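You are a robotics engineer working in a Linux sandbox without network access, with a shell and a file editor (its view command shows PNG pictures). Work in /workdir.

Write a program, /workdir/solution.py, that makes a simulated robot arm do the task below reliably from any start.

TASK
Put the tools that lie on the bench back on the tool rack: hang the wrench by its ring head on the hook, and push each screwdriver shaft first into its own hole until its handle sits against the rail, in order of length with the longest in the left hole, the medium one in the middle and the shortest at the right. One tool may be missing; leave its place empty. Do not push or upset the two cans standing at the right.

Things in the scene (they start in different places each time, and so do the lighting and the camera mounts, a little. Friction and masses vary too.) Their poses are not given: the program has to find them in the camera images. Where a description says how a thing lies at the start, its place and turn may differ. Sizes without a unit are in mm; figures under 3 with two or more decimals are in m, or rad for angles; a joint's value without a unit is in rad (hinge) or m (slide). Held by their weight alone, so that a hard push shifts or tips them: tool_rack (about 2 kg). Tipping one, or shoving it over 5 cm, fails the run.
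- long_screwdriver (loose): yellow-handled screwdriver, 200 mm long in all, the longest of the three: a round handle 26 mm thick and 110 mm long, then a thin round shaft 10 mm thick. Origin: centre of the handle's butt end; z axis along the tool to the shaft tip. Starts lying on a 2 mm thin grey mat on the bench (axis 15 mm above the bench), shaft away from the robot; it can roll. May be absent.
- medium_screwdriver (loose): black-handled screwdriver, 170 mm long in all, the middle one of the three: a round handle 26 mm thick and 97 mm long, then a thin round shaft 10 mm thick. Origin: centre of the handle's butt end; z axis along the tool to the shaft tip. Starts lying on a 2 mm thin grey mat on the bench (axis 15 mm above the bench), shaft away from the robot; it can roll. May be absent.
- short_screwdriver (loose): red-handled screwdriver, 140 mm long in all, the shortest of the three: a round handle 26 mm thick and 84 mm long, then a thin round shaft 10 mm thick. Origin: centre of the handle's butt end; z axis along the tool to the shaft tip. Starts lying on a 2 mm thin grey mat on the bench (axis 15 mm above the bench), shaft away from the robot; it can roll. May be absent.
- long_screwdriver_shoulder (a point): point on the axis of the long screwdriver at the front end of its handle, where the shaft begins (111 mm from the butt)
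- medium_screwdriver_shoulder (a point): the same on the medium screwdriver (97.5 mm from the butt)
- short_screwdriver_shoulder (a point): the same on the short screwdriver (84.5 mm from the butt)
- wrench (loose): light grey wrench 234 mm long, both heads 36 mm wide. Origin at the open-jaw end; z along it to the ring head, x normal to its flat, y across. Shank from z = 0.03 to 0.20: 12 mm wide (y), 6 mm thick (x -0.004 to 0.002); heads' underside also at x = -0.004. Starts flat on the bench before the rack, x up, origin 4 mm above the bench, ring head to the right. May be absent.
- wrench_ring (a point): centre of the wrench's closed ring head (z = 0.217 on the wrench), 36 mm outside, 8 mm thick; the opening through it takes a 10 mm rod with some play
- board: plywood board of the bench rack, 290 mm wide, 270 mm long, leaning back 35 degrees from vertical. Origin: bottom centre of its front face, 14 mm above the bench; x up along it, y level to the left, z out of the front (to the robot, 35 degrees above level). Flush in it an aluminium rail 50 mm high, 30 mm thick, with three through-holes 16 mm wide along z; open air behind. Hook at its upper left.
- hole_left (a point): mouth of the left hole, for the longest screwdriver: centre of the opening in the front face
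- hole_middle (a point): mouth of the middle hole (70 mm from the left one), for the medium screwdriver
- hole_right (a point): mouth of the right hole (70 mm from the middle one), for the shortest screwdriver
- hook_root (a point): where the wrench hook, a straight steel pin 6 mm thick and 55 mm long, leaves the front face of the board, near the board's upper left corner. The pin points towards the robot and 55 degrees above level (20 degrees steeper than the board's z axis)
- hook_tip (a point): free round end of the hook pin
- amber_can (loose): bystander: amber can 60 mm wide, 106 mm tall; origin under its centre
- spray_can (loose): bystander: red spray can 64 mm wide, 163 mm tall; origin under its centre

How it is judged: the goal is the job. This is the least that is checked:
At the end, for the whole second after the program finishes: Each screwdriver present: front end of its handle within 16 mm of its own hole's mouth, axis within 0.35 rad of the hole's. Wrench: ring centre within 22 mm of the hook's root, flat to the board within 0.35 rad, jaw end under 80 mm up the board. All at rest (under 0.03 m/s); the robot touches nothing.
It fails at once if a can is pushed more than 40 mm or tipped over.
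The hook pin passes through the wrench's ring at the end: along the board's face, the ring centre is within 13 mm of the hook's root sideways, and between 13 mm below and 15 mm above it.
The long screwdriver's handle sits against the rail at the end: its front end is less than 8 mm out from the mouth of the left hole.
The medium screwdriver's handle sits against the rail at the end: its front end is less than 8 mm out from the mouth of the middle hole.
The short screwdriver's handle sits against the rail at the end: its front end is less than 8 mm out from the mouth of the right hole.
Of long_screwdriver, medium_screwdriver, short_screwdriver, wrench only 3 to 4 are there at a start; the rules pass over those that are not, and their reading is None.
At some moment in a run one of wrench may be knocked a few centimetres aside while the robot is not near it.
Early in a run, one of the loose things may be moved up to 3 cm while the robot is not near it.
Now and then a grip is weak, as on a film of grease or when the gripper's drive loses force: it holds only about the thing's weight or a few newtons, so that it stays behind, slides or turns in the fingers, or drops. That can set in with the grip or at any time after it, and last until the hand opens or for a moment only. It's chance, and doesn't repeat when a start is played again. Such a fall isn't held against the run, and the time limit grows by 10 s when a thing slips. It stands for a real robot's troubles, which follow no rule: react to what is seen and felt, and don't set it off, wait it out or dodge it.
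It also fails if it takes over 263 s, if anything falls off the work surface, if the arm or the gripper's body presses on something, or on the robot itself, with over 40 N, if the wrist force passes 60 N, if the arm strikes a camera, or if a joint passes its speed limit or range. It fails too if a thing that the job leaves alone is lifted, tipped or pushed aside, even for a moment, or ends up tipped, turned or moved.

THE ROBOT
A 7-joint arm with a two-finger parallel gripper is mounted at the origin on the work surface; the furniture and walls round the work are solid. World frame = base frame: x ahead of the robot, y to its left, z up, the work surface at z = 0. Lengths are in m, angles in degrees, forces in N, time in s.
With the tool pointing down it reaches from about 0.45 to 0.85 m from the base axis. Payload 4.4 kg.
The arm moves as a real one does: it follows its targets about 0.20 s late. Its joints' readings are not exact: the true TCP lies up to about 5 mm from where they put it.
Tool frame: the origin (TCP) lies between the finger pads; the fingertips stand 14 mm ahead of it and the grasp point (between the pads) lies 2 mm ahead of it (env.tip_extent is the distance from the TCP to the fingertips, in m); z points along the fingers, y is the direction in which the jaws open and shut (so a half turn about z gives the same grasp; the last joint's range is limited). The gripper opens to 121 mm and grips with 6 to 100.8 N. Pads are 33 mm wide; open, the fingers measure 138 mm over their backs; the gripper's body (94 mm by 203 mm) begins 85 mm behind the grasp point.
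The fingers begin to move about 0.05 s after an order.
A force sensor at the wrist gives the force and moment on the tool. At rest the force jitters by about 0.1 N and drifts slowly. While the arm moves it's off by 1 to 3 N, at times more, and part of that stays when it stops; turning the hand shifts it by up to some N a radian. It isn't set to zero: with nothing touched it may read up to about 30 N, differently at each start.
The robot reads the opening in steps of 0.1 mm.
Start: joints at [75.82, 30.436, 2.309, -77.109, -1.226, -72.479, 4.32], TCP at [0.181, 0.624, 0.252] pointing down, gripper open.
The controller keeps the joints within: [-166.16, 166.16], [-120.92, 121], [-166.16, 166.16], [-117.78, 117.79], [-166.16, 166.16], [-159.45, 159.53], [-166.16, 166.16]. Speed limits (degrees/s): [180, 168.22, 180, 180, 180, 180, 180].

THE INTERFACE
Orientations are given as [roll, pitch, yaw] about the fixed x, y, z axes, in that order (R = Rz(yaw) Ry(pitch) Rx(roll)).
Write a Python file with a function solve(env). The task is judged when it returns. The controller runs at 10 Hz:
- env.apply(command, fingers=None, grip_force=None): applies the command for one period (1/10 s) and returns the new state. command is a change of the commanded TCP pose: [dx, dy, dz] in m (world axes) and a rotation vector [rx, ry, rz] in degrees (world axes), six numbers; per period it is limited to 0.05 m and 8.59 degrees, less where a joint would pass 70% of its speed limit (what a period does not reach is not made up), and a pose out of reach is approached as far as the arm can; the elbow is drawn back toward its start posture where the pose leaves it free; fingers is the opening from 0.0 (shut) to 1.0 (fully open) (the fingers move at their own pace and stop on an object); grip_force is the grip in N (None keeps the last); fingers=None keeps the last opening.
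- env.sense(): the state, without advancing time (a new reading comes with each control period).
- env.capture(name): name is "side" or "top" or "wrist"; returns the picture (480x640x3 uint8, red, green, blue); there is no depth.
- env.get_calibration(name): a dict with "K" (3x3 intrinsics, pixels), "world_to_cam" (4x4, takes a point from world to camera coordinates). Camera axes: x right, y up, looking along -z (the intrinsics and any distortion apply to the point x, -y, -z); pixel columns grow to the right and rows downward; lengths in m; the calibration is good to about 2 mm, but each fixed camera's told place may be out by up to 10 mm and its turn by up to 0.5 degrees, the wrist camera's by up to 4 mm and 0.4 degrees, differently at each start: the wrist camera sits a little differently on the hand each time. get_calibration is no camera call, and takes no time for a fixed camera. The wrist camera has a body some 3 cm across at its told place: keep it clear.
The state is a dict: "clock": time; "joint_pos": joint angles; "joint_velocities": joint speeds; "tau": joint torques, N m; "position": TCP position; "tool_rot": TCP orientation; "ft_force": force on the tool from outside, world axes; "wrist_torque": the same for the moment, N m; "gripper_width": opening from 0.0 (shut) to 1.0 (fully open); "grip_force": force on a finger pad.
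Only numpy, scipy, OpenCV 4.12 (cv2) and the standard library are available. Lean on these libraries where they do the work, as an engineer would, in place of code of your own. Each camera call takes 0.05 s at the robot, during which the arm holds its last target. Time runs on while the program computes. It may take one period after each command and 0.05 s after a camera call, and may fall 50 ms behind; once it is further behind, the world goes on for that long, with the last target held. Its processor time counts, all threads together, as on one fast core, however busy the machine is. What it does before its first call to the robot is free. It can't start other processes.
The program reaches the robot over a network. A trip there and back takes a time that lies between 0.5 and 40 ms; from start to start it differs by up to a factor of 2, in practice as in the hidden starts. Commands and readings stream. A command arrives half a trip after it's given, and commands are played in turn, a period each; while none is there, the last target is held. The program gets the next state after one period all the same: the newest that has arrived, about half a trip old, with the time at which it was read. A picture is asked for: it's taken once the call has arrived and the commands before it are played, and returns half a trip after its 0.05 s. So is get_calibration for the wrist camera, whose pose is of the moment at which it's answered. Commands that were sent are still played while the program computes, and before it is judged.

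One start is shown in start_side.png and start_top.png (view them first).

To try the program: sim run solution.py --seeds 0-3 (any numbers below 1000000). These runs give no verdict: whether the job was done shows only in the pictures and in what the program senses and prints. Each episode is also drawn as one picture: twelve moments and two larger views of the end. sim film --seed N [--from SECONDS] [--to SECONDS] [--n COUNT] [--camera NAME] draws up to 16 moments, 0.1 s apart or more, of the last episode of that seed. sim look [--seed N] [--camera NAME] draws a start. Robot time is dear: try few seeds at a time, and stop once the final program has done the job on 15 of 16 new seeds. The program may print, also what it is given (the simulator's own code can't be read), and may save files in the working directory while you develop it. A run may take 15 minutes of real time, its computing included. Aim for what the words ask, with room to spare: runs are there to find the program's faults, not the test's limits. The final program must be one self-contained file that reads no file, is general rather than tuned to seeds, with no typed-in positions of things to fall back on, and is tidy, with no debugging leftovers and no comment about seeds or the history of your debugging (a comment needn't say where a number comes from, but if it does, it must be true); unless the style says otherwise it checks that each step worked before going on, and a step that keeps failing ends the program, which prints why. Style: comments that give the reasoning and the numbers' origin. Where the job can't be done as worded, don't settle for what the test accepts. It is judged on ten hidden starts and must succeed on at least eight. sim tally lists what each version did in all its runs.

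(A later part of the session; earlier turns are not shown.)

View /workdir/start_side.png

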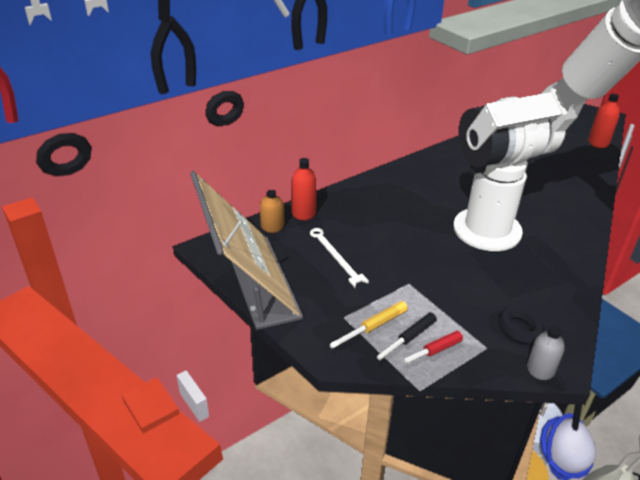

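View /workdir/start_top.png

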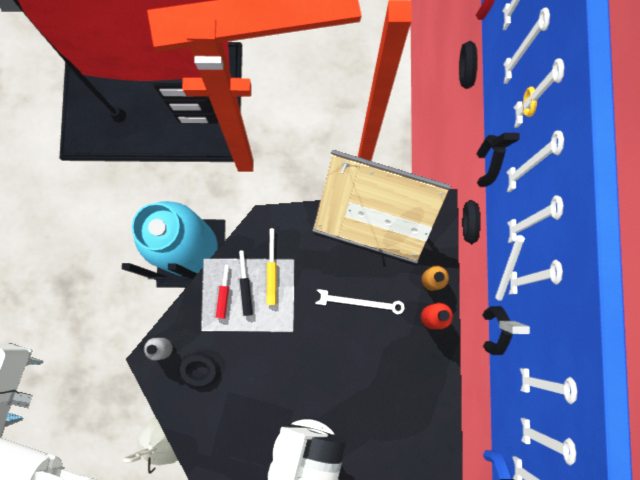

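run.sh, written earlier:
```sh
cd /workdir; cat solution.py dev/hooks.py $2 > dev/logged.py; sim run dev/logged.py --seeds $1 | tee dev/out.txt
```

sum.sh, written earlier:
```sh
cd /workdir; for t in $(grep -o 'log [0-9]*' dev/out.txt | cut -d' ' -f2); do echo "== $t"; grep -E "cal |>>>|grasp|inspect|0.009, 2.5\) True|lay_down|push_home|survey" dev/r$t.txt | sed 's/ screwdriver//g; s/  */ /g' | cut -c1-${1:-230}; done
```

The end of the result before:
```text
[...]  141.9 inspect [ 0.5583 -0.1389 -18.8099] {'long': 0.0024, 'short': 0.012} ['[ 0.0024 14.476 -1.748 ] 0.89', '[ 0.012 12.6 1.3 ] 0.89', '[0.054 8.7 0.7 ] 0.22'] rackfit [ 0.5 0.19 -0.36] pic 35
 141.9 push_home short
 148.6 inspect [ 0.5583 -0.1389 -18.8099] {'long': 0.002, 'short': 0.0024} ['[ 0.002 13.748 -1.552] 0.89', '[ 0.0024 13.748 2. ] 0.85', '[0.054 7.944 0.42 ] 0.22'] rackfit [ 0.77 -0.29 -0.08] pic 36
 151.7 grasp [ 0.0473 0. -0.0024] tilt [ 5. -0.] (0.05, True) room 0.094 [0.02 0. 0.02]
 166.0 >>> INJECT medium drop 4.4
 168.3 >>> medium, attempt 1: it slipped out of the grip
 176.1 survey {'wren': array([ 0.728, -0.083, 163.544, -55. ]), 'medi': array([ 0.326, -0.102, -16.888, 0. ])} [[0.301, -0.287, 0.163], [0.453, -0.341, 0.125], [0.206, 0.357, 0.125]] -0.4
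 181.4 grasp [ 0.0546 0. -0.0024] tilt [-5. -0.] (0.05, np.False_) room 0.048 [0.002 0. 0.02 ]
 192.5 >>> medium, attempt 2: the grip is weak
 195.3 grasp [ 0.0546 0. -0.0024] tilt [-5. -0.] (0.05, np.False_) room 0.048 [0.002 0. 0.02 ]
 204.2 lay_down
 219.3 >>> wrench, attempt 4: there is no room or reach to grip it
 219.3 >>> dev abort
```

```bash
cd /workdir; PYTHONPATH=dev python3 - <<'E'
from ed import *
with Ed() as e:
    e.r("""    origins, axes = resting(tool, places, board)
    for x, layer in material_tests(tool):
        keep = view.shows(layer, origins + x * axes)
""","""    origins, axes = resting(tool, places, board)
    for x, layer in material_tests(tool):
        points = origins + x * axes
        _, left, out = transform(inverse(board), points).T
        keep = view.shows(layer, points) & ((out > -0.002) | (np.abs(left) > BOARD_HALF_WIDTH))
""")
    e.r("""                self.survey()
                # One that slipped from the fingers at the rack may have stayed on it.
                for lost in known - set(scene.lying) - set(scene.racked):
                    self.inspect_rack([lost])
""","""                self.survey()
""")
    e.r("""            if self.held:
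                self.let_go()
            arm.move(arm.target @ shift(z=-0.04), 0.08)
""","""            lost = self.held
            if lost:
                self.let_go()
            arm.move(arm.target @ shift(z=-0.04), 0.08)
            if lost:  # it may have dropped into its place
                self.inspect_rack([lost])
""")
    e.between("        arm.fingers(0.0, FIRM_GRIP)\n        arm.await_fingers()","        del scene.lying[tool]\n        arm.move",'''        gripping = arm.target
        scene.handled.add(tool)
        for tries_left in (2, 1, 0):
            try:
                self.grip_and_lift(tool, pose, grasp, surface, direct)
                break
            except StepFailed as failure:
                holding = self.still_holding()
                if holding and arm.target[2, 3] > gripping[2, 3] + 0.005:  # put it straight back
                    arm.feel(gripping, WARY_SPEED, 6.0)
                self.let_go(opening - tool.width)
                if not (holding and tries_left and arm.pose[2, 3] < gripping[2, 3] + 0.002):
                    raise
                print(f"{tool.name}: {failure}; gripping again")
''')
    e.r("    # ---- Watching the grip",'''    def grip_and_lift(self, tool, pose, grasp, surface, exactly):
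        """Close the fingers and lift by 22 mm, from where a weak grip can do no harm."""
        arm = self.arm

        def check_force():
            if arm.state["grip_force"] < FIRM_GRIP / 2 or not self.still_holding():
                raise StepFailed("the grip is weak" if self.still_holding() else "it stayed behind")

        arm.fingers(0.0, FIRM_GRIP)
        arm.await_fingers()
        self.held, self.grasp = tool, unrolled(shift(z=surface - arm.pose[2, 3]) @ grasp)
        check_force()
        self.note_hold()
        arm.move(shift(*(-0.022 * pose[:3, 2])) @ arm.target, 0.04)
        arm.rest()
        check_force()
        if exactly:
            self.check_hold()

    # ---- Watching the grip''')
    e.r("def slipped(",'''def unrolled(grasp):
    """The grasp once the jaws have shut: they square the tool's frame up about its axis."""
    return turn("x", -np.degrees(np.arctan(grasp[2, 1] / grasp[1, 1]))) @ grasp


def slipped(''')
    e.r("""                        plain = flat and not roll and not flip and self.in_sight(tool, grasp)
                        at_rack, angle, out = self.plan_placing(tool, grasp) if plain else (0, 0, 0)
""","""                        held = unrolled(grasp)
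                        deep = abs(roll) <= (0 if tool is WRENCH else 10)  # else only the tips hold
                        plain = flat and deep and not flip and self.in_sight(tool, held)
                        at_rack, angle, out = self.plan_placing(tool, held) if plain else (0, 0, 0)
""")
    e.r("LAST_START = 232.0  # an attempt begun later would not end within the 263 s allowed","LAST_START = 255.0  # of the 263 s allowed, this leaves just enough for the briefest step, a push")
E
cat dev/inject.py > dev/inject2.py; cat >> dev/inject2.py <<'E'
_MODES=[15];_WHEN=(1,4)
_pg=Scene.plan_grasp
def _pg2(s,t,p):
    g,o,d=_pg(s,t,p)
    if t is not WRENCH and t not in s.handled:
        g2=shift(.016,0,-.0024)@turn('y',-5)
        if reachable(p@g2): return g2,o,True
    return g,o,d
Scene.plan_grasp=_pg2
E
sed -i 's/else: grip_force=6;/else: grip_force=11;/; s/rng.sample(TOOLS,2)/rng.sample(TOOLS[1:],2)/' dev/inject2.py
sed -i "s/\[::3\])/[::12])/" dev/hooks.py
rm dev/d/* dev/r[0-9]*; bash dev/run.sh 7-8 dev/inject2.py; bash dev/sum.sh 160
```

```text
seed 7: ran (104.65 s, 2.43 s of it while the program computed)
  peaks (forces smoothed over 0.04 s; joint_speed as a share of its limit): {'wrist_N': 12.52, 'joint_speed': 0.55}
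  printed:
    [73] INJECT short screwdriver 15 3.6
    [102] short screwdriver, attempt 1: the tip does not find the hole
    [103] Stopped with the job unfinished: there is no free route
    log 4871 weak [73.4, 74.6]
seed 8: ran (119.85 s, 1.97 s of it while the program computed)
  peaks (forces smoothed over 0.04 s; joint_speed as a share of its limit): {'wrist_N': 13.45, 'joint_speed': 0.57}
  printed:
    [67] INJECT long screwdriver 15 3.1
    [100] INJECT medium screwdriver 15 3.9
    [119] wrench: seen in its place
    [119] long screwdriver: seen in its place
    [119] short screwdriver: not there
    [119] medium screwdriver: seen in its place
    log 6006 weak [67.4, 68.6, 101.2]
seed 7 drawn, picture: /workdir/pics/film_16_7.png
seed 8 drawn, picture: /workdir/pics/film_16_8.png
2 run
== 4871
 0.0 survey {'long': array([0.383, 0.075, 9.28 , 0. ]), 'medi': array([ 0.395, 0.16 , 13.088, 0. ])} [[0.475, -0.323, 0.125], [0.329, -0.283, 0.163], [0.278, 0.
 18.4 cal [ 0.561 -0.1147 -21.2846] [ 0. -0.34 -0.24 -0.13 0.31 0.26 0.46] [ 0.074 -0.0222 -0.1967]
 23.1 survey {'long': array([0.378, 0.072, 9.28 , 0. ]), 'shor': array([0.371, 0.234, 6.36 , 0. ]), 'medi': array([ 0.39 , 0.156, 13.456, 0. ])} [[0.47, -0.325,
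 27.2 grasp [ 0.0622 0. -0.0024] tilt [ 5. -0.] (0.05, True) room 0.036 [0.02 0. 0.05]
 49.6 inspect [ 0.561 -0.1147 -21.2846] {'long': 0.02} ['[ 0.02 10.492 -0.252] 0.89', '[ 0.0494 11.676 -0.952 ] 0.21', '[ -0.0039 3.256 -10.744 ] 0.00'] rackfit
 49.6 push_home long
 57.4 inspect [ 0.561 -0.1147 -21.2846] {'long': 0.0034} ['[ 0.0034 11.636 -0.168 ] 0.89', '[ 0.0484 14.796 1.748 ] 0.21', '[ -0.0039 3.256 -10.744 ] 0.00'] rac
 60.8 grasp [ 0.0297 0. -0.0037] tilt [10. -0.] (0.05, True) room 0.028 [ 0.02 -10. 0. ]
 73.3 >>> INJECT short 15 3.6
 78.8 feel (0.008, 2.2) True left mm [ 1.2 -0.7 -1.1] peakF [-0.3 2.9 0.6] end [0.2 2. 0.1] fold 0.748
 82.7 feel (0.008, 2.2) True left mm [ 4.9 -2. -3.8] peakF [-2.3 1.8 2. ] end [ 0. -0.3 0. ] fold 0.748
 86.4 feel (0.008, 2.2) True left mm [ 5.2 -1.9 -3.8] peakF [-1.5 0.4 1.8] end [ 0.1 -0.3 -0.2] fold 0.742
 90.2 feel (0.008, 2.2) True left mm [ 4.8 -1.7 -3.6] peakF [-3. 1.6 2.6] end [ 0. 0.2 -0.1] fold 0.745
 93.2 feel (0.008, 2.2) True left mm [ 9.6 -4.7 -6.8] peakF [0.1 3. 1. ] end [ 1.4 -2.2 0.3] fold 0.741
 96.8 feel (0.008, 2.2) True left mm [ 5.5 -2.6 -4.2] peakF [-0.4 3.2 0.7] end [0. 0. 0.2] fold 0.75
 100.8 feel (0.008, 2.2) True left mm [ 4.3 -1.5 -3.3] peakF [-1.4 0.8 2.4] end [ 0.2 -0.1 0.1] fold 0.74
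 102.5 >>> short, attempt 1: the tip does not find the hole
 103.1 lay_down
 103.1 >>> Stopped with the job unfinished: there is no free route
== 6006
 0.0 survey {'wren': array([ 0.465, -0.04 , -117.784, 0. ]), 'long': array([0.365, 0.174, 9.4 , 0. ]), 'medi': array([ 0.377, 0.094, -16.832, 0. ])} [[0.293, -0
 19.1 cal [ 0.5495 -0.1101 -12.255 ] [ 0. -0.26 -0.27 -0.03 0.29 0.18 0.09] [ 0.075 -0.0214 -0.1966]
 23.7 survey {'wren': array([ 0.466, -0.038, -117.784, 0. ]), 'long': array([0.366, 0.176, 9.36 , 0. ]), 'medi': array([ 0.378, 0.096, -16.688, 0. ])} [[0.294, 
 31.6 grasp [ 0.12 0. -0.0127] tilt [-10. -0.] (0.036000000000000004, True) room 0.057 [ 0.02 13. 0.011]
 52.2 inspect [ 0.5495 -0.1101 -12.255 ] {'wrench': 0.0} ['[ 0.0053 0.44 -0.0003] 0.74'] rackfit [ 0.29 0.23 -0.17] pic 13
 54.3 grasp [ 0.0622 0. -0.0037] tilt [10. -0.] (0.05, True) room 0.048 [0.02 0. 0.035]
 67.3 >>> INJECT long 15 3.1
 77.9 inspect [ 0.5495 -0.1101 -12.255 ] {'wrench': 0.0, 'long': 0.0164} ['[ 0.0164 13.02 -1.3 ] 0.89', '[ 0.048 13.888 5.468] 0.22'] rackfit [ 0.29 0.06 -0.16]
 77.9 push_home long
 85.3 inspect [ 0.5495 -0.1101 -12.255 ] {'wrench': 0.0, 'long': 0.002} ['[ 0.002 15.82 -2. ] 0.89', '[ 0.048 13.552 -4.252] 0.24'] rackfit [ 0.5 0.09 -0.23] pi
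 87.3 grasp [ 0.0546 0. -0.0024] tilt [ 5. -0.] (0.05, np.True_) room 0.081 [0.0198 0. 0.02 ]
 100.1 >>> INJECT medium 15 3.9
 109.8 inspect [ 0.5495 -0.1101 -12.255 ] {'wrench': 0.0, 'long': 0.002, 'medium': 0.0184} ['[ 0.002 15.568 -2. ] 0.89', '[ 0.0184 12.28 -1.72 ] 0.59'] rackfit 
 109.8 push_home medium
 116.5 inspect [ 0.5495 -0.1101 -12.255 ] {'wrench': 0.0, 'long': 0.002, 'medium': 0.0034} ['[ 0.002 14. -1.3 ] 0.89', '[ 0.0034 12.744 -1.468 ] 0.66'] rackfit 
 118.5 inspect [ 0.5495 -0.1101 -12.255 ] {'long': 0.002, 'medium': 0.0034, 'wrench': 0.0} ['[ 0.0035 0.36 -0.0002] 0.75'] rackfit [ 0.73 0.35 -0.2 ] pic 30
 118.5 >>> wrench: seen in its place
 118.5 >>> long: seen in its place
 118.5 >>> short: not there
 118.5 >>> medium: seen in its place
```

```bash
cd /workdir; awk '$1>68' dev/r4871.txt | cut -c1-150; python3 dev/show.py 4871 0 7 20 21 22 28; python3 -c "
import pickle,numpy as np
np.set_printoptions(precision=4,suppress=True,linewidth=170)
R=pickle.load(open('dev/d/4871.pkl','rb'))
for s in R['states']:
    if 76.3<s['clock']<79.5 or 91.6<s['clock']<93.5: print(round(s['clock'],2),s['position'],s['ft_force'].round(1),s['wrist_torque'].round(2),s['joint_velocities'].round(1),s['ctx'][7:])
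"
```

View /workdir/dev/m.png

```text
  68.1       fine [ 0.03 -0.   -0.08  0.28]
  69.4    hold [-0.3385 -1.5248] 0.57 w 0.0251 80 pic 19 [  38.   32.   -4. -115.    7.  -39.   22.]
  69.4       fine [-0.06  0.11 -0.07  0.28]
  69.8 insert
  73.3 >>> INJECT short screwdriver 15 3.6
  75.7    hold [0.1511 1.1712] 0.77 w 0.0251 80 pic 20 [-20.  43.   3. -76.  -0. -96.   3.]
  75.7       fine [ 0.06  0.98 -0.15  0.28]
  78.8    feel (0.008, 2.2) True left mm [ 1.2 -0.7 -1.1] peakF [-0.3  2.9  0.6] end [0.2 2.  0.1] fold 0.748
  80.2    hold [0.1944 1.2592] 0.76 w 0.0251 80 pic 21 [-21.  43.   5. -77.  -1. -96.   4.]
  80.2       fine [ 0.08  1.01 -0.16  0.28]
  82.7    feel (0.008, 2.2) True left mm [ 4.9 -2.  -3.8] peakF [-2.3  1.8  2. ] end [ 0.  -0.3  0. ] fold 0.748
  83.9    hold [0.2375 1.3872] 0.76 w 0.0251 80 pic 22 [-22.  43.   5. -76.  -1. -96.   4.]
  83.9       fine [ 0.09  0.99 -0.16  0.28]
  86.4    feel (0.008, 2.2) True left mm [ 5.2 -1.9 -3.8] peakF [-1.5  0.4  1.8] end [ 0.1 -0.3 -0.2] fold 0.742
  87.6    hold [0.2375 1.3872] 0.76 w 0.0251 80 pic 23 [-21.  43.   5. -77.  -1. -95.   4.]
  87.6       fine [ 0.06  1.02 -0.16  0.28]
  90.2    feel (0.008, 2.2) True left mm [ 4.8 -1.7 -3.6] peakF [-3.   1.6  2.6] end [ 0.   0.2 -0.1] fold 0.745
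  91.4    hold [0.0431 0.8688] 0.77 w 0.0251 80 pic 24 [-21.  43.   5. -77.  -1. -96.   4.]
  91.4       fine [ 0.06  1.05 -0.15  0.28]
  93.2    feel (0.008, 2.2) True left mm [ 9.6 -4.7 -6.8] peakF [0.1 3.  1. ] end [ 1.4 -2.2  0.3] fold 0.741
  94.4    hold [0.     0.9136] 0.77 w 0.0251 80 pic 25 [-22.  43.   5. -77.  -1. -96.   4.]
  94.4       fine [ 0.02  1.02 -0.12  0.28]
  96.8    feel (0.008, 2.2) True left mm [ 5.5 -2.6 -4.2] peakF [-0.4  3.2  0.7] end [0.  0.  0.2] fold 0.75
  98.0    hold [0.2375 1.3872] 0.76 w 0.0251 80 pic 26 [-22.  43.   5. -75.  -1. -97.   4.]
  98.0       fine [ 0.09  0.96 -0.16  0.28]
 100.8    feel (0.008, 2.2) True left mm [ 4.3 -1.5 -3.3] peakF [-1.4  0.8  2.4] end [ 0.2 -0.1  0.1] fold 0.74
 102.0    hold [0.0431 0.9984] 0.76 w 0.0251 80 pic 27 [-21.  43.   5. -78.  -1. -95.   4.]
 102.0       fine [ 0.09  0.95 -0.17  0.28]
 102.5 >>> short screwdriver, attempt 1: the tip does not find the hole
 102.5 recover
 103.1    hold [0.54  1.816] 0.72 w 0.0251 80 pic 29 [-21.  43.   5. -78.  -1. -94.   4.]
 103.1 lay_down
 103.1 >>> Stopped with the job unfinished: there is no free route
76.4 [ 0.4749 -0.1939  0.165 ] [  2.3 -10.   -0.4] [-0.62 -1.04 -0.  ] [-0.6  0.9  1.   1.3 -0.5 -0.4  0.5] 
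76.5 [ 0.4754 -0.1941  0.1649] [ 2.7 -9.7 -0.4] [-0.62 -1.03 -0.02] [-0.4  0.1  0.8  0.4 -0.4 -0.3  0.3] 
76.6 [ 0.4756 -0.1942  0.165 ] [ 2.5 -9.6 -0.4] [-0.61 -1.01 -0.02] [-0.3 -0.   0.7  0.1 -0.3 -0.   0.4] feel
76.7 [ 0.4759 -0.1943  0.165 ] [ 2.4 -9.7 -0.2] [-0.61 -1.01 -0.02] [-0.4  0.2  0.7  0.6 -0.5 -0.3  0.3] feel
76.8 [ 0.4764 -0.1945  0.1647] [ 2.4 -9.5 -0.2] [-0.61 -1.   -0.01] [-0.5  0.7  0.9  0.8 -0.4 -0.3  0.4] feel
76.9 [ 0.477  -0.1947  0.1643] [ 2.2 -9.6 -0.1] [-0.61 -1.01 -0.02] [-0.4  0.9  0.9  1.  -0.4 -0.2  0.4] feel
77.0 [ 0.4776 -0.1949  0.1638] [ 2.2 -9.9 -0.1] [-0.61 -1.01 -0.  ] [-0.4  0.8  0.8  1.1 -0.4 -0.3  0.3] feel
77.1 [ 0.4782 -0.1951  0.1633] [ 2.4 -9.6 -0. ] [-0.6  -1.   -0.01] [-0.4  0.8  0.7  1.  -0.5 -0.4  0.3] feel
77.2 [ 0.4789 -0.1954  0.1629] [ 2.4 -9.6  0. ] [-0.61 -1.01 -0.01] [-0.4  0.8  0.7  1.1 -0.4 -0.3  0.4] feel
77.3 [ 0.4795 -0.1956  0.1625] [ 2.5 -9.5 -0.2] [-0.61 -1.01 -0.02] [-0.4  0.7  0.8  1.  -0.4 -0.3  0.3] feel
77.4 [ 0.4802 -0.1959  0.1621] [ 2.2 -9.3  0.3] [-0.61 -1.02 -0.01] [-0.4  0.8  0.7  1.  -0.4 -0.3  0.4] feel
77.5 [ 0.4808 -0.1961  0.1617] [ 2.3 -9.2  0.2] [-0.6  -1.   -0.02] [-0.3  0.8  0.7  1.1 -0.4 -0.3  0.4] feel
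77.6 [ 0.4814 -0.1964  0.1613] [ 2.8 -9.5 -0.3] [-0.62 -1.02 -0.02] [-0.4  0.8  0.6  1.1 -0.4 -0.2  0.3] feel
77.7 [ 0.4821 -0.1966  0.1609] [ 2.2 -9.5 -0. ] [-0.62 -1.01 -0.01] [-0.4  0.7  0.6  1.  -0.4 -0.3  0.3] feel
77.8 [ 0.4827 -0.1969  0.1604] [ 2.7 -9.4  0. ] [-0.63 -1.01 -0.02] [-0.3  0.8  0.6  1.1 -0.3 -0.3  0.4] feel
77.9 [ 0.4833 -0.197   0.1601] [ 2.1 -8.8 -0.1] [-0.6  -1.   -0.06] [-0.3  0.8  0.6  1.1 -0.3 -0.3  0.3] feel
78.0 [ 0.484  -0.197   0.1596] [ 2.1 -8.   0.4] [-0.59 -0.97 -0.1 ] [-0.3  0.8  0.7  1.  -0.3 -0.3  0.2] feel
78.1 [ 0.4847 -0.1972  0.1592] [ 1.8 -7.1  0.6] [-0.58 -0.99 -0.16] [-0.3  0.8  0.7  1.1 -0.3 -0.2  0.3] feel
78.2 [ 0.4852 -0.1973  0.1589] [ 2.3 -6.8  0.1] [-0.56 -1.   -0.15] [-0.2  0.4  0.5  0.3 -0.3  0.   0.2] feel
78.3 [ 0.4852 -0.1973  0.1588] [ 2.6 -7.  -0.4] [-0.53 -1.03 -0.08] [-0.1 -0.1  0.1  0.  -0.1  0.   0. ] feel
78.4 [ 0.4849 -0.1972  0.159 ] [ 2.7 -7.7 -0.4] [-0.5  -1.05 -0.02] [-0.1 -0.7  0.1 -0.8 -0.2 -0.   0.3] feel
78.5 [ 0.4845 -0.1972  0.1593] [ 2.8 -7.5 -0.5] [-0.52 -1.03 -0.05] [-0.2 -0.6  0.2 -0.6 -0.1 -0.   0.2] feel
78.6 [ 0.4842 -0.1971  0.1596] [ 3.  -7.6 -0.6] [-0.52 -1.04 -0.04] [-0.1 -0.2  0.3 -0.3 -0.2 -0.   0.2] feel
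78.7 [ 0.4841 -0.1971  0.1597] [ 3.  -7.5 -0.6] [-0.53 -1.03 -0.03] [-0.2 -0.2  0.3 -0.3 -0.2  0.   0.1] feel
78.8 [ 0.484  -0.1971  0.1598] [ 2.9 -7.7 -0.3] [-0.53 -1.04 -0.03] [-0.1 -0.   0.3 -0.2 -0.1  0.1  0.2] feel
78.9 [ 0.484  -0.1971  0.1598] [ 3.1 -7.6 -0.4] [-0.54 -1.03 -0.03] [-0.2 -0.2  0.2 -0.2 -0.2  0.2  0.2] 
79.0 [ 0.4836 -0.1971  0.1599] [ 2.9 -8.8 -0.6] [-0.6  -1.04 -0.02] [-0.2 -1.1 -0.1 -1.6 -0.2  0.6  0. ] 
79.1 [ 0.482  -0.1967  0.1607] [  2.4 -10.2  -0.7] [-0.65 -1.04 -0.01] [-0.  -3.2  0.  -4.5  0.1  1.4  0.1] 
79.2 [ 0.479  -0.1957  0.1625] [  2.8 -10.   -0.5] [-0.62 -1.03 -0.02] [ 0.  -5.2 -1.  -6.7  0.9  1.9 -0.6] 
79.3 [ 0.4749 -0.1945  0.1652] [ 2.6 -9.4 -0.1] [-0.63 -1.02 -0.01] [ 0.4 -6.1 -1.6 -7.6  1.3  1.9 -0.6] 
79.4 [ 0.4708 -0.1931  0.168 ] [  2.5 -10.5   0. ] [-0.61 -0.98 -0.01] [ 0.7 -5.4 -1.3 -6.7  1.2  1.7 -0.5] 
91.63 [ 0.4666 -0.186   0.1713] [ 2.5 -9.8 -0.3] [-0.62 -1.01 -0.01] [-0.  -0.1 -0.  -0.  -0.  -0.  -0.3] 
91.73 [ 0.4675 -0.1864  0.1711] [ 2.4 -9.3 -0.1] [-0.59 -0.98 -0.02] [-0.3  1.5  0.   2.5  0.   0.1 -0.6] 
91.83 [ 0.469  -0.1884  0.17  ] [ 2.7 -9.8 -0.6] [-0.6  -1.01 -0.02] [-1.5  3.1  0.1  4.  -1.5 -1.2 -0.9] 
91.93 [ 0.4703 -0.1915  0.1686] [ 2.8 -9.3  0.4] [-0.62 -1.02 -0.01] [-2.1  3.6  0.2  4.4 -1.5 -1.3 -1. ] 
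92.03 [ 0.4717 -0.1944  0.167 ] [ 2.5 -9.9 -0.4] [-0.64 -1.02 -0.01] [-1.8  3.2  0.7  3.9 -1.1 -1.2 -1. ] 
92.13 [ 0.473  -0.1964  0.1658] [ 2.5 -9.7 -0.2] [-0.63 -1.03  0.  ] [-1.1  1.9  0.5  2.5 -0.8 -0.8 -0.6] 
92.23 [ 0.4736 -0.1971  0.1653] [ 1.4 -6.3  0.1] [-0.56 -0.98 -0.18] [-0.2  0.7  0.6  0.9 -0.  -0.8 -0.5] 
92.33 [ 0.4741 -0.197   0.1652] [ 1.3 -6.4 -0.4] [-0.51 -0.99 -0.2 ] [-0.   0.1  0.2  0.4 -0.1  0.  -0.3] 
92.43 [ 0.4742 -0.1971  0.1652] [ 1.5 -5.5 -0.5] [-0.45 -1.   -0.22] [ 0.   0.  -0.   0.2 -0.2 -0.  -0. ] feel
92.53 [ 0.4744 -0.1971  0.1653] [ 1.  -4.   0.3] [-0.49 -0.93 -0.33] [ 0.   0.4  0.1  0.8 -0.1 -0.3  0.1] feel
92.63 [ 0.4749 -0.1972  0.165 ] [ 1.4 -3.4  0.6] [-0.51 -0.95 -0.34] [-0.   0.6  0.2  0.8 -0.1 -0.3 -0. ] feel
92.73 [ 0.4752 -0.1971  0.1649] [ 2.8 -4.5 -0.3] [-0.47 -1.03 -0.14] [-0.  -0.   0.   0.1 -0.   0.1 -0. ] feel
92.83 [ 0.4751 -0.1971  0.1649] [ 3.7 -5.  -0.8] [-0.42 -1.06 -0.07] [-0.  -0.2  0.  -0.3  0.   0.1 -0.1] feel
92.93 [ 0.4748 -0.1971  0.1651] [ 3.1 -6.6 -0.5] [-0.49 -1.05 -0.04] [ 0.  -0.4 -0.1 -0.5 -0.   0.  -0. ] feel
93.03 [ 0.4745 -0.197   0.1653] [ 3.  -7.6 -0.4] [-0.53 -1.03 -0.03] [-0.1 -0.3 -0.  -0.4 -0.   0.1 -0.1] feel
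93.13 [ 0.4744 -0.197   0.1655] [ 2.6 -8.4 -0.2] [-0.55 -1.04 -0.03] [ 0.  -0.2 -0.  -0.2 -0.1 -0.   0. ] feel
93.23 [ 0.4743 -0.1969  0.1656] [ 2.7 -8.6 -0.1] [-0.56 -1.02 -0.02] [ 0.  -0.1 -0.  -0.1 -0.1  0.2  0.1] feel
93.33 [ 0.4743 -0.1969  0.1655] [ 2.7 -8.4 -0.3] [-0.57 -1.03 -0.02] [-0.1 -0.1 -0.2 -0.2  0.   0.3  0.1] 
93.43 [ 0.4737 -0.197   0.1657] [ 3.1 -8.5  0.1] [-0.59 -1.07 -0.02] [ 0.  -1.1 -0.4 -1.9 -0.   0.7  0. ]
```

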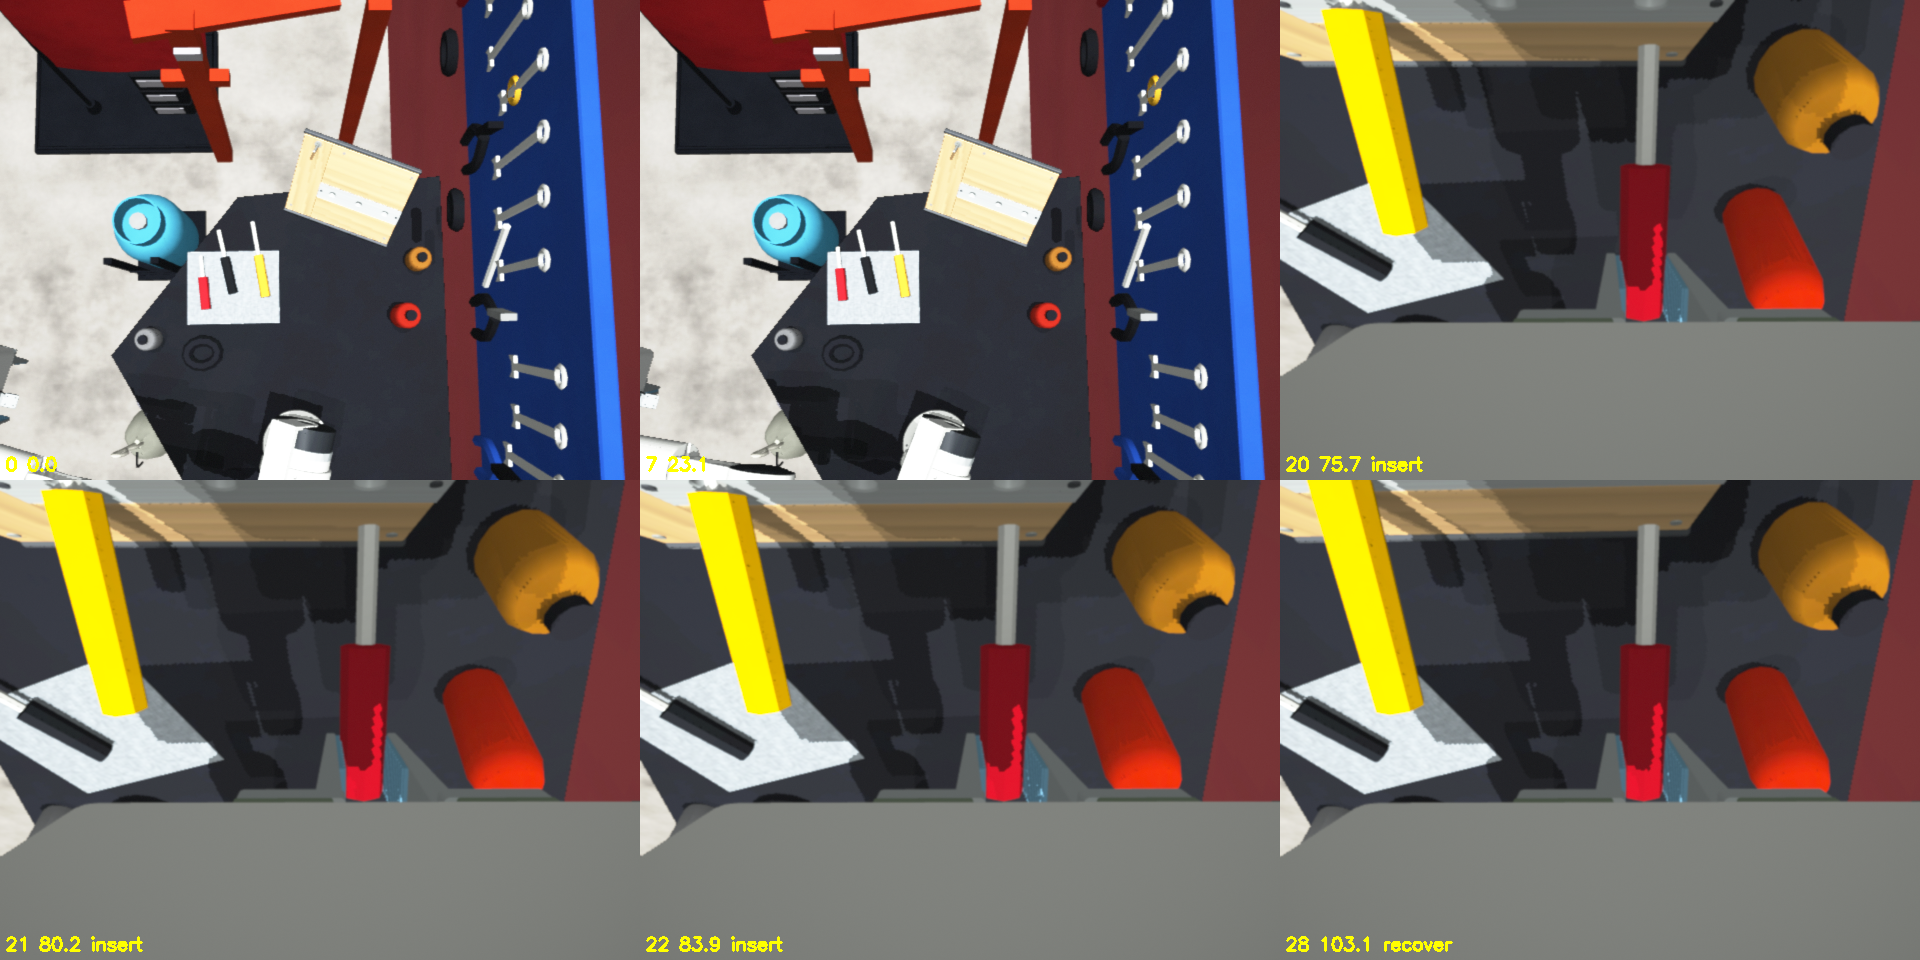

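```bash
cd /workdir; head -4 dev/r4871.txt | cut -c200-; python3 -c "
import pickle,numpy as np
from solution import *
np.set_printoptions(precision=3,suppress=True,linewidth=170)
R=pickle.load(open('dev/d/4871.pkl','rb'))
C=grid((-.047,.047),[.1015],(-.083,-.177))
for t in (78.2,92.5):
    s=min(R['states'],key=lambda s:abs(s['clock']-t));print(coordinates(s['target']),transform(s['target'],(0,0,-.177)),'\n',transform(s['target'],C))
s=Scene(R['mount'])
for rack,g,t,roll,last in (((.5612,-.143,-24.6),.03,5,-18,.02),((.547,-.141,-23.7),.036,15,-26,0),((.54,-.1434,-15.4),.024,10,-18,0),((.5738,-.1315,-24),.024,15,-10,0),((.569,-.118,-20.7),.0415,15,-10,0),((.5587,-.110,-10),.03,12,0,0)):
    s.rack=rack
    for o in (.073,last): print(rack,transform(s.seat(SHORT,o,roll)@shift(g,0,-.003)@turn('y',t),C).ravel())
"; sim film --seed 7 --from 92.5 --to 92.6 --n 1 --camera top; sim film --seed 7 --from 92.5 --to 92.6 --n 1 --camera side
```

```text



], [0.272, 0.368, 0.125]] -0.401
[  0.484  -0.197   0.162 -21.259 -34.509   0.013] [ 0.578 -0.234  0.308] 
 [[ 0.455 -0.295  0.257]
 [ 0.505 -0.314  0.334]
 [ 0.528 -0.323  0.203]
 [ 0.577 -0.342  0.281]]
[  0.476  -0.199   0.166 -21.285 -34.5    -0.   ] [ 0.569 -0.235  0.312] 
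 [[ 0.447 -0.296  0.261]
 [ 0.496 -0.315  0.339]
 [ 0.519 -0.324  0.208]
 [ 0.569 -0.344  0.285]]
(0.5612, -0.143, -24.6) [ 0.448 -0.285  0.284  0.493 -0.274  0.366  0.526 -0.318  0.245  0.572 -0.307  0.326]
(0.5612, -0.143, -24.6) [ 0.489 -0.304  0.257  0.534 -0.293  0.338  0.568 -0.337  0.218  0.613 -0.326  0.299]
(0.547, -0.141, -23.7) [ 0.434 -0.272  0.287  0.468 -0.243  0.37   0.521 -0.298  0.261  0.554 -0.269  0.344]
(0.547, -0.141, -23.7) [ 0.492 -0.297  0.25   0.525 -0.268  0.333  0.578 -0.323  0.224  0.612 -0.295  0.307]
(0.54, -0.1434, -15.4) [ 0.437 -0.3    0.286  0.473 -0.28   0.371  0.524 -0.318  0.254  0.559 -0.298  0.339]
(0.54, -0.1434, -15.4) [ 0.498 -0.316  0.249  0.534 -0.296  0.334  0.584 -0.335  0.217  0.62  -0.315  0.302]
(0.5738, -0.1315, -24) [ 0.431 -0.279  0.275  0.458 -0.273  0.365  0.515 -0.312  0.251  0.543 -0.307  0.341]
(0.5738, -0.1315, -24) [ 0.488 -0.304  0.238  0.515 -0.299  0.328  0.573 -0.337  0.214  0.6   -0.332  0.304]
(0.569, -0.118, -20.7) [ 0.449 -0.278  0.266  0.476 -0.272  0.356  0.535 -0.307  0.242  0.562 -0.3    0.332]
(0.569, -0.118, -20.7) [ 0.507 -0.301  0.229  0.534 -0.294  0.319  0.594 -0.329  0.205  0.621 -0.322  0.295]
(0.5587, -0.11, -10) [ 0.455 -0.301  0.259  0.483 -0.306  0.348  0.543 -0.317  0.23   0.571 -0.322  0.32 ]
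(0.5587, -0.11, -10) [ 0.517 -0.312  0.222  0.544 -0.317  0.311  0.605 -0.328  0.193  0.633 -0.333  0.283]
picture: /workdir/pics/part_1_7.png
picture: /workdir/pics/part_2_7.png
```

```bash
cd /workdir; PYTHONPATH=dev python3 - <<'E'
from ed import *
with Ed() as e:
    e.r("WALL_CLUTTER = 0.040  # things hang about this far out from the wall at the bench's right; measured",
"""# Things hang on the wall at the bench's right edge. Most stand out by under 40 mm; a tyre next to
# the rack stands out 80 mm, from a height of 0.28 up (measured). The gripper's body comes near it.
WALL_CLUTTER, TYRE_DEPTH, TYRE_BOTTOM = 0.040, 0.080, 0.28""")
    e.r("        if load is not None:\n","""        _, y, z = transform(hand, (0, 0, -0.127) + CUBE * (0.03, 0.1015, 0.044)).T  # without margins
        room = min(room, np.maximum(y - self.wall_y - TYRE_DEPTH, TYRE_BOTTOM - z).min())
        if load is not None:
""")
    e.r("np.maximum(y - self.wall_y - TYRE_DEPTH, TYRE_BOTTOM - z).min())","max(y[z > np.median(z) - 0.02].min() - self.wall_y - TYRE_DEPTH, TYRE_BOTTOM - z.max()))")
    e.between("        _, y, z = transform(hand, (0, 0, -0.127)","        if load is not None:","""        _, y, z = transform(hand, BODY_TOP).T
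        room = min(room, max(y.min() - self.wall_y - TYRE_DEPTH, TYRE_BOTTOM - z.max()))
""")
    e.r("CUBE = grid((-1, 1), (-1, 1), (-1, 1))\n\n\n","")
    e.r("class Scene:\n","""CUBE = grid((-1, 1), (-1, 1), (-1, 1))
BODY_TOP = grid((-0.03, 0.03), (-0.1015, 0.1015), [-0.17])  # corners of the gripper; measured


class Scene:
""")
    e.r("MEDIUM: (0, -8), SHORT: (0, -10, -18, -26)}","MEDIUM: (0, -8, -15), SHORT: (0, -8, -15, -21, -27)}")
    e.between('    """Shafts and shank are thin and bright','def places_at_board','''    """Shank, shafts and handles are thin stripes: every direction through every such pixel."""
    scale = view.intrinsics[0, 0] / view.camera[2, 3]
    stride = max(1, round(0.003 * scale))
    # Layer, filling, greatest width, least contrast, and a place on the tool inside that stripe.
    # A shaft may vanish against the mat and a handle against the bench, but never both at once.
    stripes = [("steel", "bright", 0.02, 0.2, 0.12 if tool is WRENCH else tool.length - 0.012)]
    if tool is not WRENCH:
        stripes.append((tool.colour, outline(tool)[0][2], 0.04, 0.7, tool.handle / 2))
    points, along = [], []
    for layer, fill, width, contrast, x in stripes:
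        thin = cv2.morphologyEx(view.layer(layer), cv2.MORPH_TOPHAT,
                                np.ones((int(width * scale) | 1,) * 2, np.uint8))
        mask = (thin > contrast) & (view.layer(fill) * view.unhidden > 0.5)
        seen = view.on_level(np.argwhere(mask[::stride, ::stride])[:, ::-1] * stride, tool.height)
        points.append(seen[np.linalg.norm(seen[:, :2], axis=1) < 0.85])
        along.append(np.full((len(points[-1]), 1), x))
    points, along, places = np.vstack(points), np.vstack(along), []
    for yaw in np.arange(0, 360, 3.0):
        axis = turn("z", yaw)[:3, 0]
        origins = points - along * axis
        for x, layer in material_tests(tool)[:3]:
            origins = origins[view.shows(layer, origins + x * axis)]
        places.append(np.c_[(origins + axis * tool.length / 2)[:, :2], np.full(len(origins), yaw)])
    return np.vstack(places)


''')
    e.between("        routes = []\n","            routes.append(","""        # Failing all else, the hand turns over the open bench, before the rack's left corner.
        middle = transform(self.scene.board, (0, BOARD_HALF_WIDTH, 0.15))[:2]
        detour = [facing_down((*middle, 0.33), *coordinates(pose)[3:]) for pose in (start, goal)]
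        choices = [raised(start, z) + raised(goal, z) for z in (0.0, 0.14, 0.20, 0.26, 0.33)]
        choices += [raised(start, z) + detour + raised(goal, z) for z in (0.0, 0.16, 0.26)]
        routes = []
        for stops in choices:
            stops = stops + [goal]
""")
    e.r("""        self.travel(self.parking, 0.02)
        self.scene.survey(self.arm.look("top"))
""","""        arm, scene = self.arm, self.scene
        self.travel(self.parking, 0.02)
        scene.survey(arm.look("top"))
        expected = scene.present if len(scene.present) >= 3 else TOOLS  # at most one is absent
        lost = [t for t in TOOLS if t in expected and t not in scene.lying and t not in scene.racked]
        if lost:  # the wrist camera shows the whole bench from here, twice as sharply
            arm.fingers(0.0)
            self.travel(self.rack_viewpoint(-0.2, 0.05, 0.34, -scene.rack[2], 0, 0), 0.01)
            view = arm.look()
            for other, pose in scene.lying.items():
                view.hide(spine(other, pose)[:, :3], 10)
            scene.find_tools(view, lost)
            scene.gather_obstacles()
""")
    e.between("        def on_bench(points):","        view.hide(transform(self.board, grid((0, B","""        self.lying = {}
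        self.find_tools(view, [tool for tool in TOOLS if tool not in self.racked])
""")
    e.r("find_cans(view, on_bench)","find_cans(view, self.on_bench)")
    e.between("        hull = cv2.convexHull(cv2.findNonZero(bare))","        spots = grid(","""        corners = view.on_level(cv2.convexHull(cv2.findNonZero(bare))[:, 0], 0)[:, :2]
        self.bench, self.wall_y = ConvexHull(corners).equations, corners[:, 1].min()

""")
    e.r("from scipy.spatial.distance","from scipy.spatial import ConvexHull\nfrom scipy.spatial.distance")
    e.r("        self.wall_y = None\n","        self.bench = None  # the lines that bound it\n        self.wall_y = None\n")
    e.r("    def follow_cans",'''    def on_bench(self, points):
        """Which points are over the bench, ahead of the robot's base."""
        inside = np.all(points[:, :2] @ self.bench[:, :2].T + self.bench[:, 2] < 0, axis=1)
        return inside & (np.linalg.norm(points[:, :2], axis=1) > 0.22) & (points[:, 0] > 0.15)

    def find_tools(self, view, tools):
        for tool in self.racked:
            view.hide(spine(tool, self.racked_pose(tool))[:, :3], 7)
        for tool in tools:
            pose = find_lying(view, tool, self.board, self.on_bench, tool in self.handled)
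            if pose is not None:
                self.lying[tool] = pose
                self.present.add(tool)
                view.hide(spine(tool, pose)[:, :3], 6)

    def follow_cans''')
E
cat > dev/t6.py <<'E'
import sys,pickle,time,glob;sys.path[:0]=['dev','.']
from solution import *;import solution as S
np.set_printoptions(precision=3,suppress=True,linewidth=150);cv2.setNumThreads(1)
oc=S.climb;C=[]
def cl(*a):
    r=oc(*a);C.append(round(float(r[1]),2));return r
S.climb=cl
c=pickle.load(open('dev/p0.pkl','rb'))['top'][1]
for f in sys.argv[1:]:
    if f.endswith('pkl'): p=pickle.load(open(f,'rb'));v=View(p['im'],p['K'],p['cam'])
    else: v=View(cv2.imread(f)[...,::-1].copy(),c['K'],inverse(c['world_to_cam']))
    C.clear();s=Scene(np.eye(4));t=time.time();s.survey(v);print(f,round(time.time()-t,2),s.rack,round(s.wall_y,3),len(s.cans),[t.name[:4] for t in s.lying],C[2::3])
E
python3 dev/t6.py dev/d/*_0.pkl pics/look_[1-6].png start_top.png; sed -i "s/Scene(shift(.075,-.024,-.197))/Scene(shift(.075,-.024,-.197)@turn('z',90)@turn('x',167))/; s/-.393/-.398/; s/(-10,-5,0,10)/(0,5,10)/" dev/t2.py; python3 dev/t2.py | grep -v -e wrench -e long
sed -i 's/grip_force=11/grip_force=7/; s/_MODES=\[15\]/_MODES=[8]/' dev/inject2.py; rm dev/d/* dev/r[0-9]*; bash dev/run.sh 7 dev/inject2.py; bash dev/sum.sh 160
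```

```text
dev/d/4871_0.pkl 0.73 [  0.567  -0.112 -21.007] -0.398 3 ['long', 'shor', 'medi'] [0.29, 0.88, 0.57, 0.94]
dev/d/6006_0.pkl 0.7 [  0.549  -0.112 -12.359] -0.402 3 ['wren', 'long', 'shor', 'medi'] [0.98, 0.76, 0.54, 0.88]
pics/look_1.png 0.82 [  0.565  -0.141 -24.887] -0.396 3 ['wren', 'long', 'shor', 'medi'] [0.98, 0.85, 0.9, 0.82]
pics/look_2.png 0.68 [ 0.591 -0.083 -8.613] -0.38 2 ['wren', 'long', 'shor', 'medi'] [0.98, 0.83, 0.83, 0.4]
pics/look_3.png 0.83 [  0.57   -0.123 -21.455] -0.393 3 ['wren', 'long', 'shor'] [0.98, 0.9, 0.8, 0.3]
pics/look_4.png 0.67 [  0.562  -0.132 -14.5  ] -0.392 3 ['long', 'shor', 'medi'] [0.23, 0.91, 0.76, 0.84]
pics/look_5.png 0.68 [  0.567  -0.105 -21.895] -0.39 3 ['wren', 'long', 'shor', 'medi'] [0.98, 0.74, 0.69, 0.9]
pics/look_6.png 0.7 [  0.577  -0.098 -19.059] -0.386 3 ['wren', 'long', 'shor', 'medi'] [0.98, 0.84, 0.89, 0.83]
start_top.png 0.69 [  0.541  -0.151 -17.343] -0.397 3 ['wren', 'long', 'shor', 'medi'] [0.98, 0.91, 0.68, 0.85]
0.034 0.612 | 0.089 0.578 | 0.044 0.486 | 0.081 0.606 | -0.005 0.7 | 0.037 0.713 | 0.093 0.602 | 
short screwdriver [[0.008, -27.0, 0.02], [0.02, -27.0, 0.02], [0.02, -27.0, 0.0], [-0.008, -27.0, 0.0], [0.003, -21.0, 0.02], [0.02, -27.0, 0.02]]
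medium screwdriver [[0.02, 0.0, 0.035], [0.02, 0.0, 0.02], [0.019, 0.0, 0.0], [0.014, 0.0, 0.035], [0.02, -8.0, 0.035], [0.02, -8.0, 0.02]]
(0.05, np.True_) 0.08247923851013184
0.034 0.619 | 0.111 0.591 | 0.044 0.488 | 0.081 0.612 | 0.039 0.733 | 0.037 0.723 | 0.13 0.616 | 
short screwdriver [[0.017, 0.0, 0.02], [0.017, 0.0, 0.0], [0.02, -8.0, 0.0], [0.011, 0.0, 0.02], [0.016, 0.0, 0.02], [0.017, -8.0, 0.0]]
medium screwdriver [[0.02, 0.0, 0.02], [0.02, 0.0, 0.0], [0.02, 0.0, 0.0], [0.02, 0.0, 0.035], [0.018, 0.0, 0.0], [0.02, 0.0, 0.0]]
(0.05, np.True_) 0.0781393051147461
0.034 0.588 | 0.075 0.562 | 0.044 0.458 | 0.081 0.582 | 0.0 0.697 | 0.037 0.69 | 0.078 0.586 | 
short screwdriver [[0.008, -27.0, 0.02], [0.02, -27.0, 0.02], [0.017, -27.0, 0.0], [-0.008, -21.0, 0.0], [0.003, -21.0, 0.02], [0.017, -27.0, 0.02]]
medium screwdriver [[0.02, -8.0, 0.035], [0.02, -8.0, 0.02], [0.02, -8.0, 0.0], [0.013, -8.0, 0.035], [0.02, -8.0, 0.035], [0.02, -8.0, 0.02]]
(0.05, np.True_) 0.08491778373718262
0.034 0.588 | 0.111 0.554 | 0.044 0.468 | 0.081 0.584 | 0.039 0.661 | 0.037 0.686 | 0.13 0.578 | 
short screwdriver [[0.013, -8.0, 0.02], [0.02, -8.0, 0.02], [0.02, -8.0, 0.0], [0.002, -8.0, 0.0], [0.014, -8.0, 0.02], [0.016, -8.0, 0.0]]
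medium screwdriver [[0.02, 0.0, 0.02], [0.02, 0.0, 0.0], [0.02, 0.0, 0.0], [0.02, 0.0, 0.035], [0.018, 0.0, 0.0], [0.02, 0.0, 0.0]]
(0.05, np.True_) 0.08870983123779297
seed 7: ran (145.37 s, 2.88 s of it while the program computed)
  peaks (forces smoothed over 0.04 s; joint_speed as a share of its limit): {'wrist_N': 27.91, 'joint_speed': 0.55}
  printed:
    [70] short screwdriver, attempt 1: held like this it leaves the hand no room at the rack
    [95] INJECT short screwdriver 8 3.6
    [128] INJECT medium screwdriver 8 2.2
    [144] wrench: not there
    [144] long screwdriver: seen in its place
    [144] short screwdriver: seen in its place
    [144] medium screwdriver: seen in its place
    log 4871 weak [95.1, 128.1]
seed 7 drawn, picture: /workdir/pics/film_17_7.png
1 run
== 4871
 0.0 survey {'long': array([0.383, 0.075, 9.28 , 0. ]), 'shor': array([0.353, 0.229, 6.64 , 0. ]), 'medi': array([ 0.395, 0.159, 13.736, 0. ])} [[0.475, -0.323,
 18.4 cal [ 0.561 -0.1146 -21.2407] [ 0. -0.35 -0.22 -0.14 0.29 0.27 0.45] [ 0.074 -0.0221 -0.1966]
 23.1 survey {'long': array([0.378, 0.073, 9.28 , 0. ]), 'shor': array([0.371, 0.235, 6.36 , 0. ]), 'medi': array([ 0.39 , 0.156, 13.736, 0. ])} [[0.323, -0.286
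 27.2 grasp [ 0.0622 0. -0.0024] tilt [ 5. -0.] (0.05, True) room 0.036 [0.02 0. 0.05]
 49.6 inspect [ 0.561 -0.1146 -21.2407] {'long': 0.019} ['[ -0.0039 3.256 -10.744 ] 0.00', '[ 0.0508 10.588 2. ] 0.20', '[ 0.019 12.28 -0.7 ] 0.89'] rackfit [ 0
 49.6 push_home long
 57.1 inspect [ 0.561 -0.1146 -21.2407] {'long': 0.003} ['[ -0.0039 3.256 -10.744 ] 0.00', '[ 0.048 15.12 2. ] 0.21', '[ 0.003 10.448 -0.168] 0.89'] rackfit [ 0
 60.5 grasp [ 0.0239 0. -0.0037] tilt [10. -0.] (0.05, True) room 0.024 [ 0.02 -15. 0. ]
 70.4 >>> short, attempt 1: held like this it leaves the hand no room at the rack
 71.1 lay_down
 82.0 grasp [ 0.0473 0. -0.0037] tilt [10. -0.] (0.05, np.True_) room 0.028 [ 0.02 -15. 0.02]
 94.9 >>> INJECT short 8 3.6
 107.0 inspect [ 0.561 -0.1146 -21.2407] {'short': 0.0146, 'long': 0.0024} ['[ 0.0146 11.4 0.7 ] 0.86', '[ 0.048 12.852 2. ] 0.21', '[ 0.0024 13.4 -0.7 ] 0.89']
 107.0 push_home short
 113.5 inspect [ 0.561 -0.1146 -21.2407] {'short': 0.0026, 'long': 0.003} ['[0.0026 9.624 0.252 ] 0.85', '[ 0.0478 14.168 2. ] 0.22', '[ 0.003 10.504 -0.252] 0.
 116.6 grasp [ 0.0326 0. -0.0024] tilt [ 5. -0.] (0.05, True) room 0.094 [0.02 0. 0. ]
 127.5 >>> INJECT medium 8 2.2
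 144.0 inspect [ 0.561 -0.1146 -21.2407] {'short': 0.0026, 'medium': 0.003, 'long': 0.003} ['[0.0026 9.624 0.252 ] 0.85', '[ 0.003 11.58 0. ] 0.76', '[ 0.003 11
 144.0 >>> wrench: not there
 144.0 >>> long: seen in its place
 144.0 >>> short: seen in its place
 144.0 >>> medium: seen in its place
```

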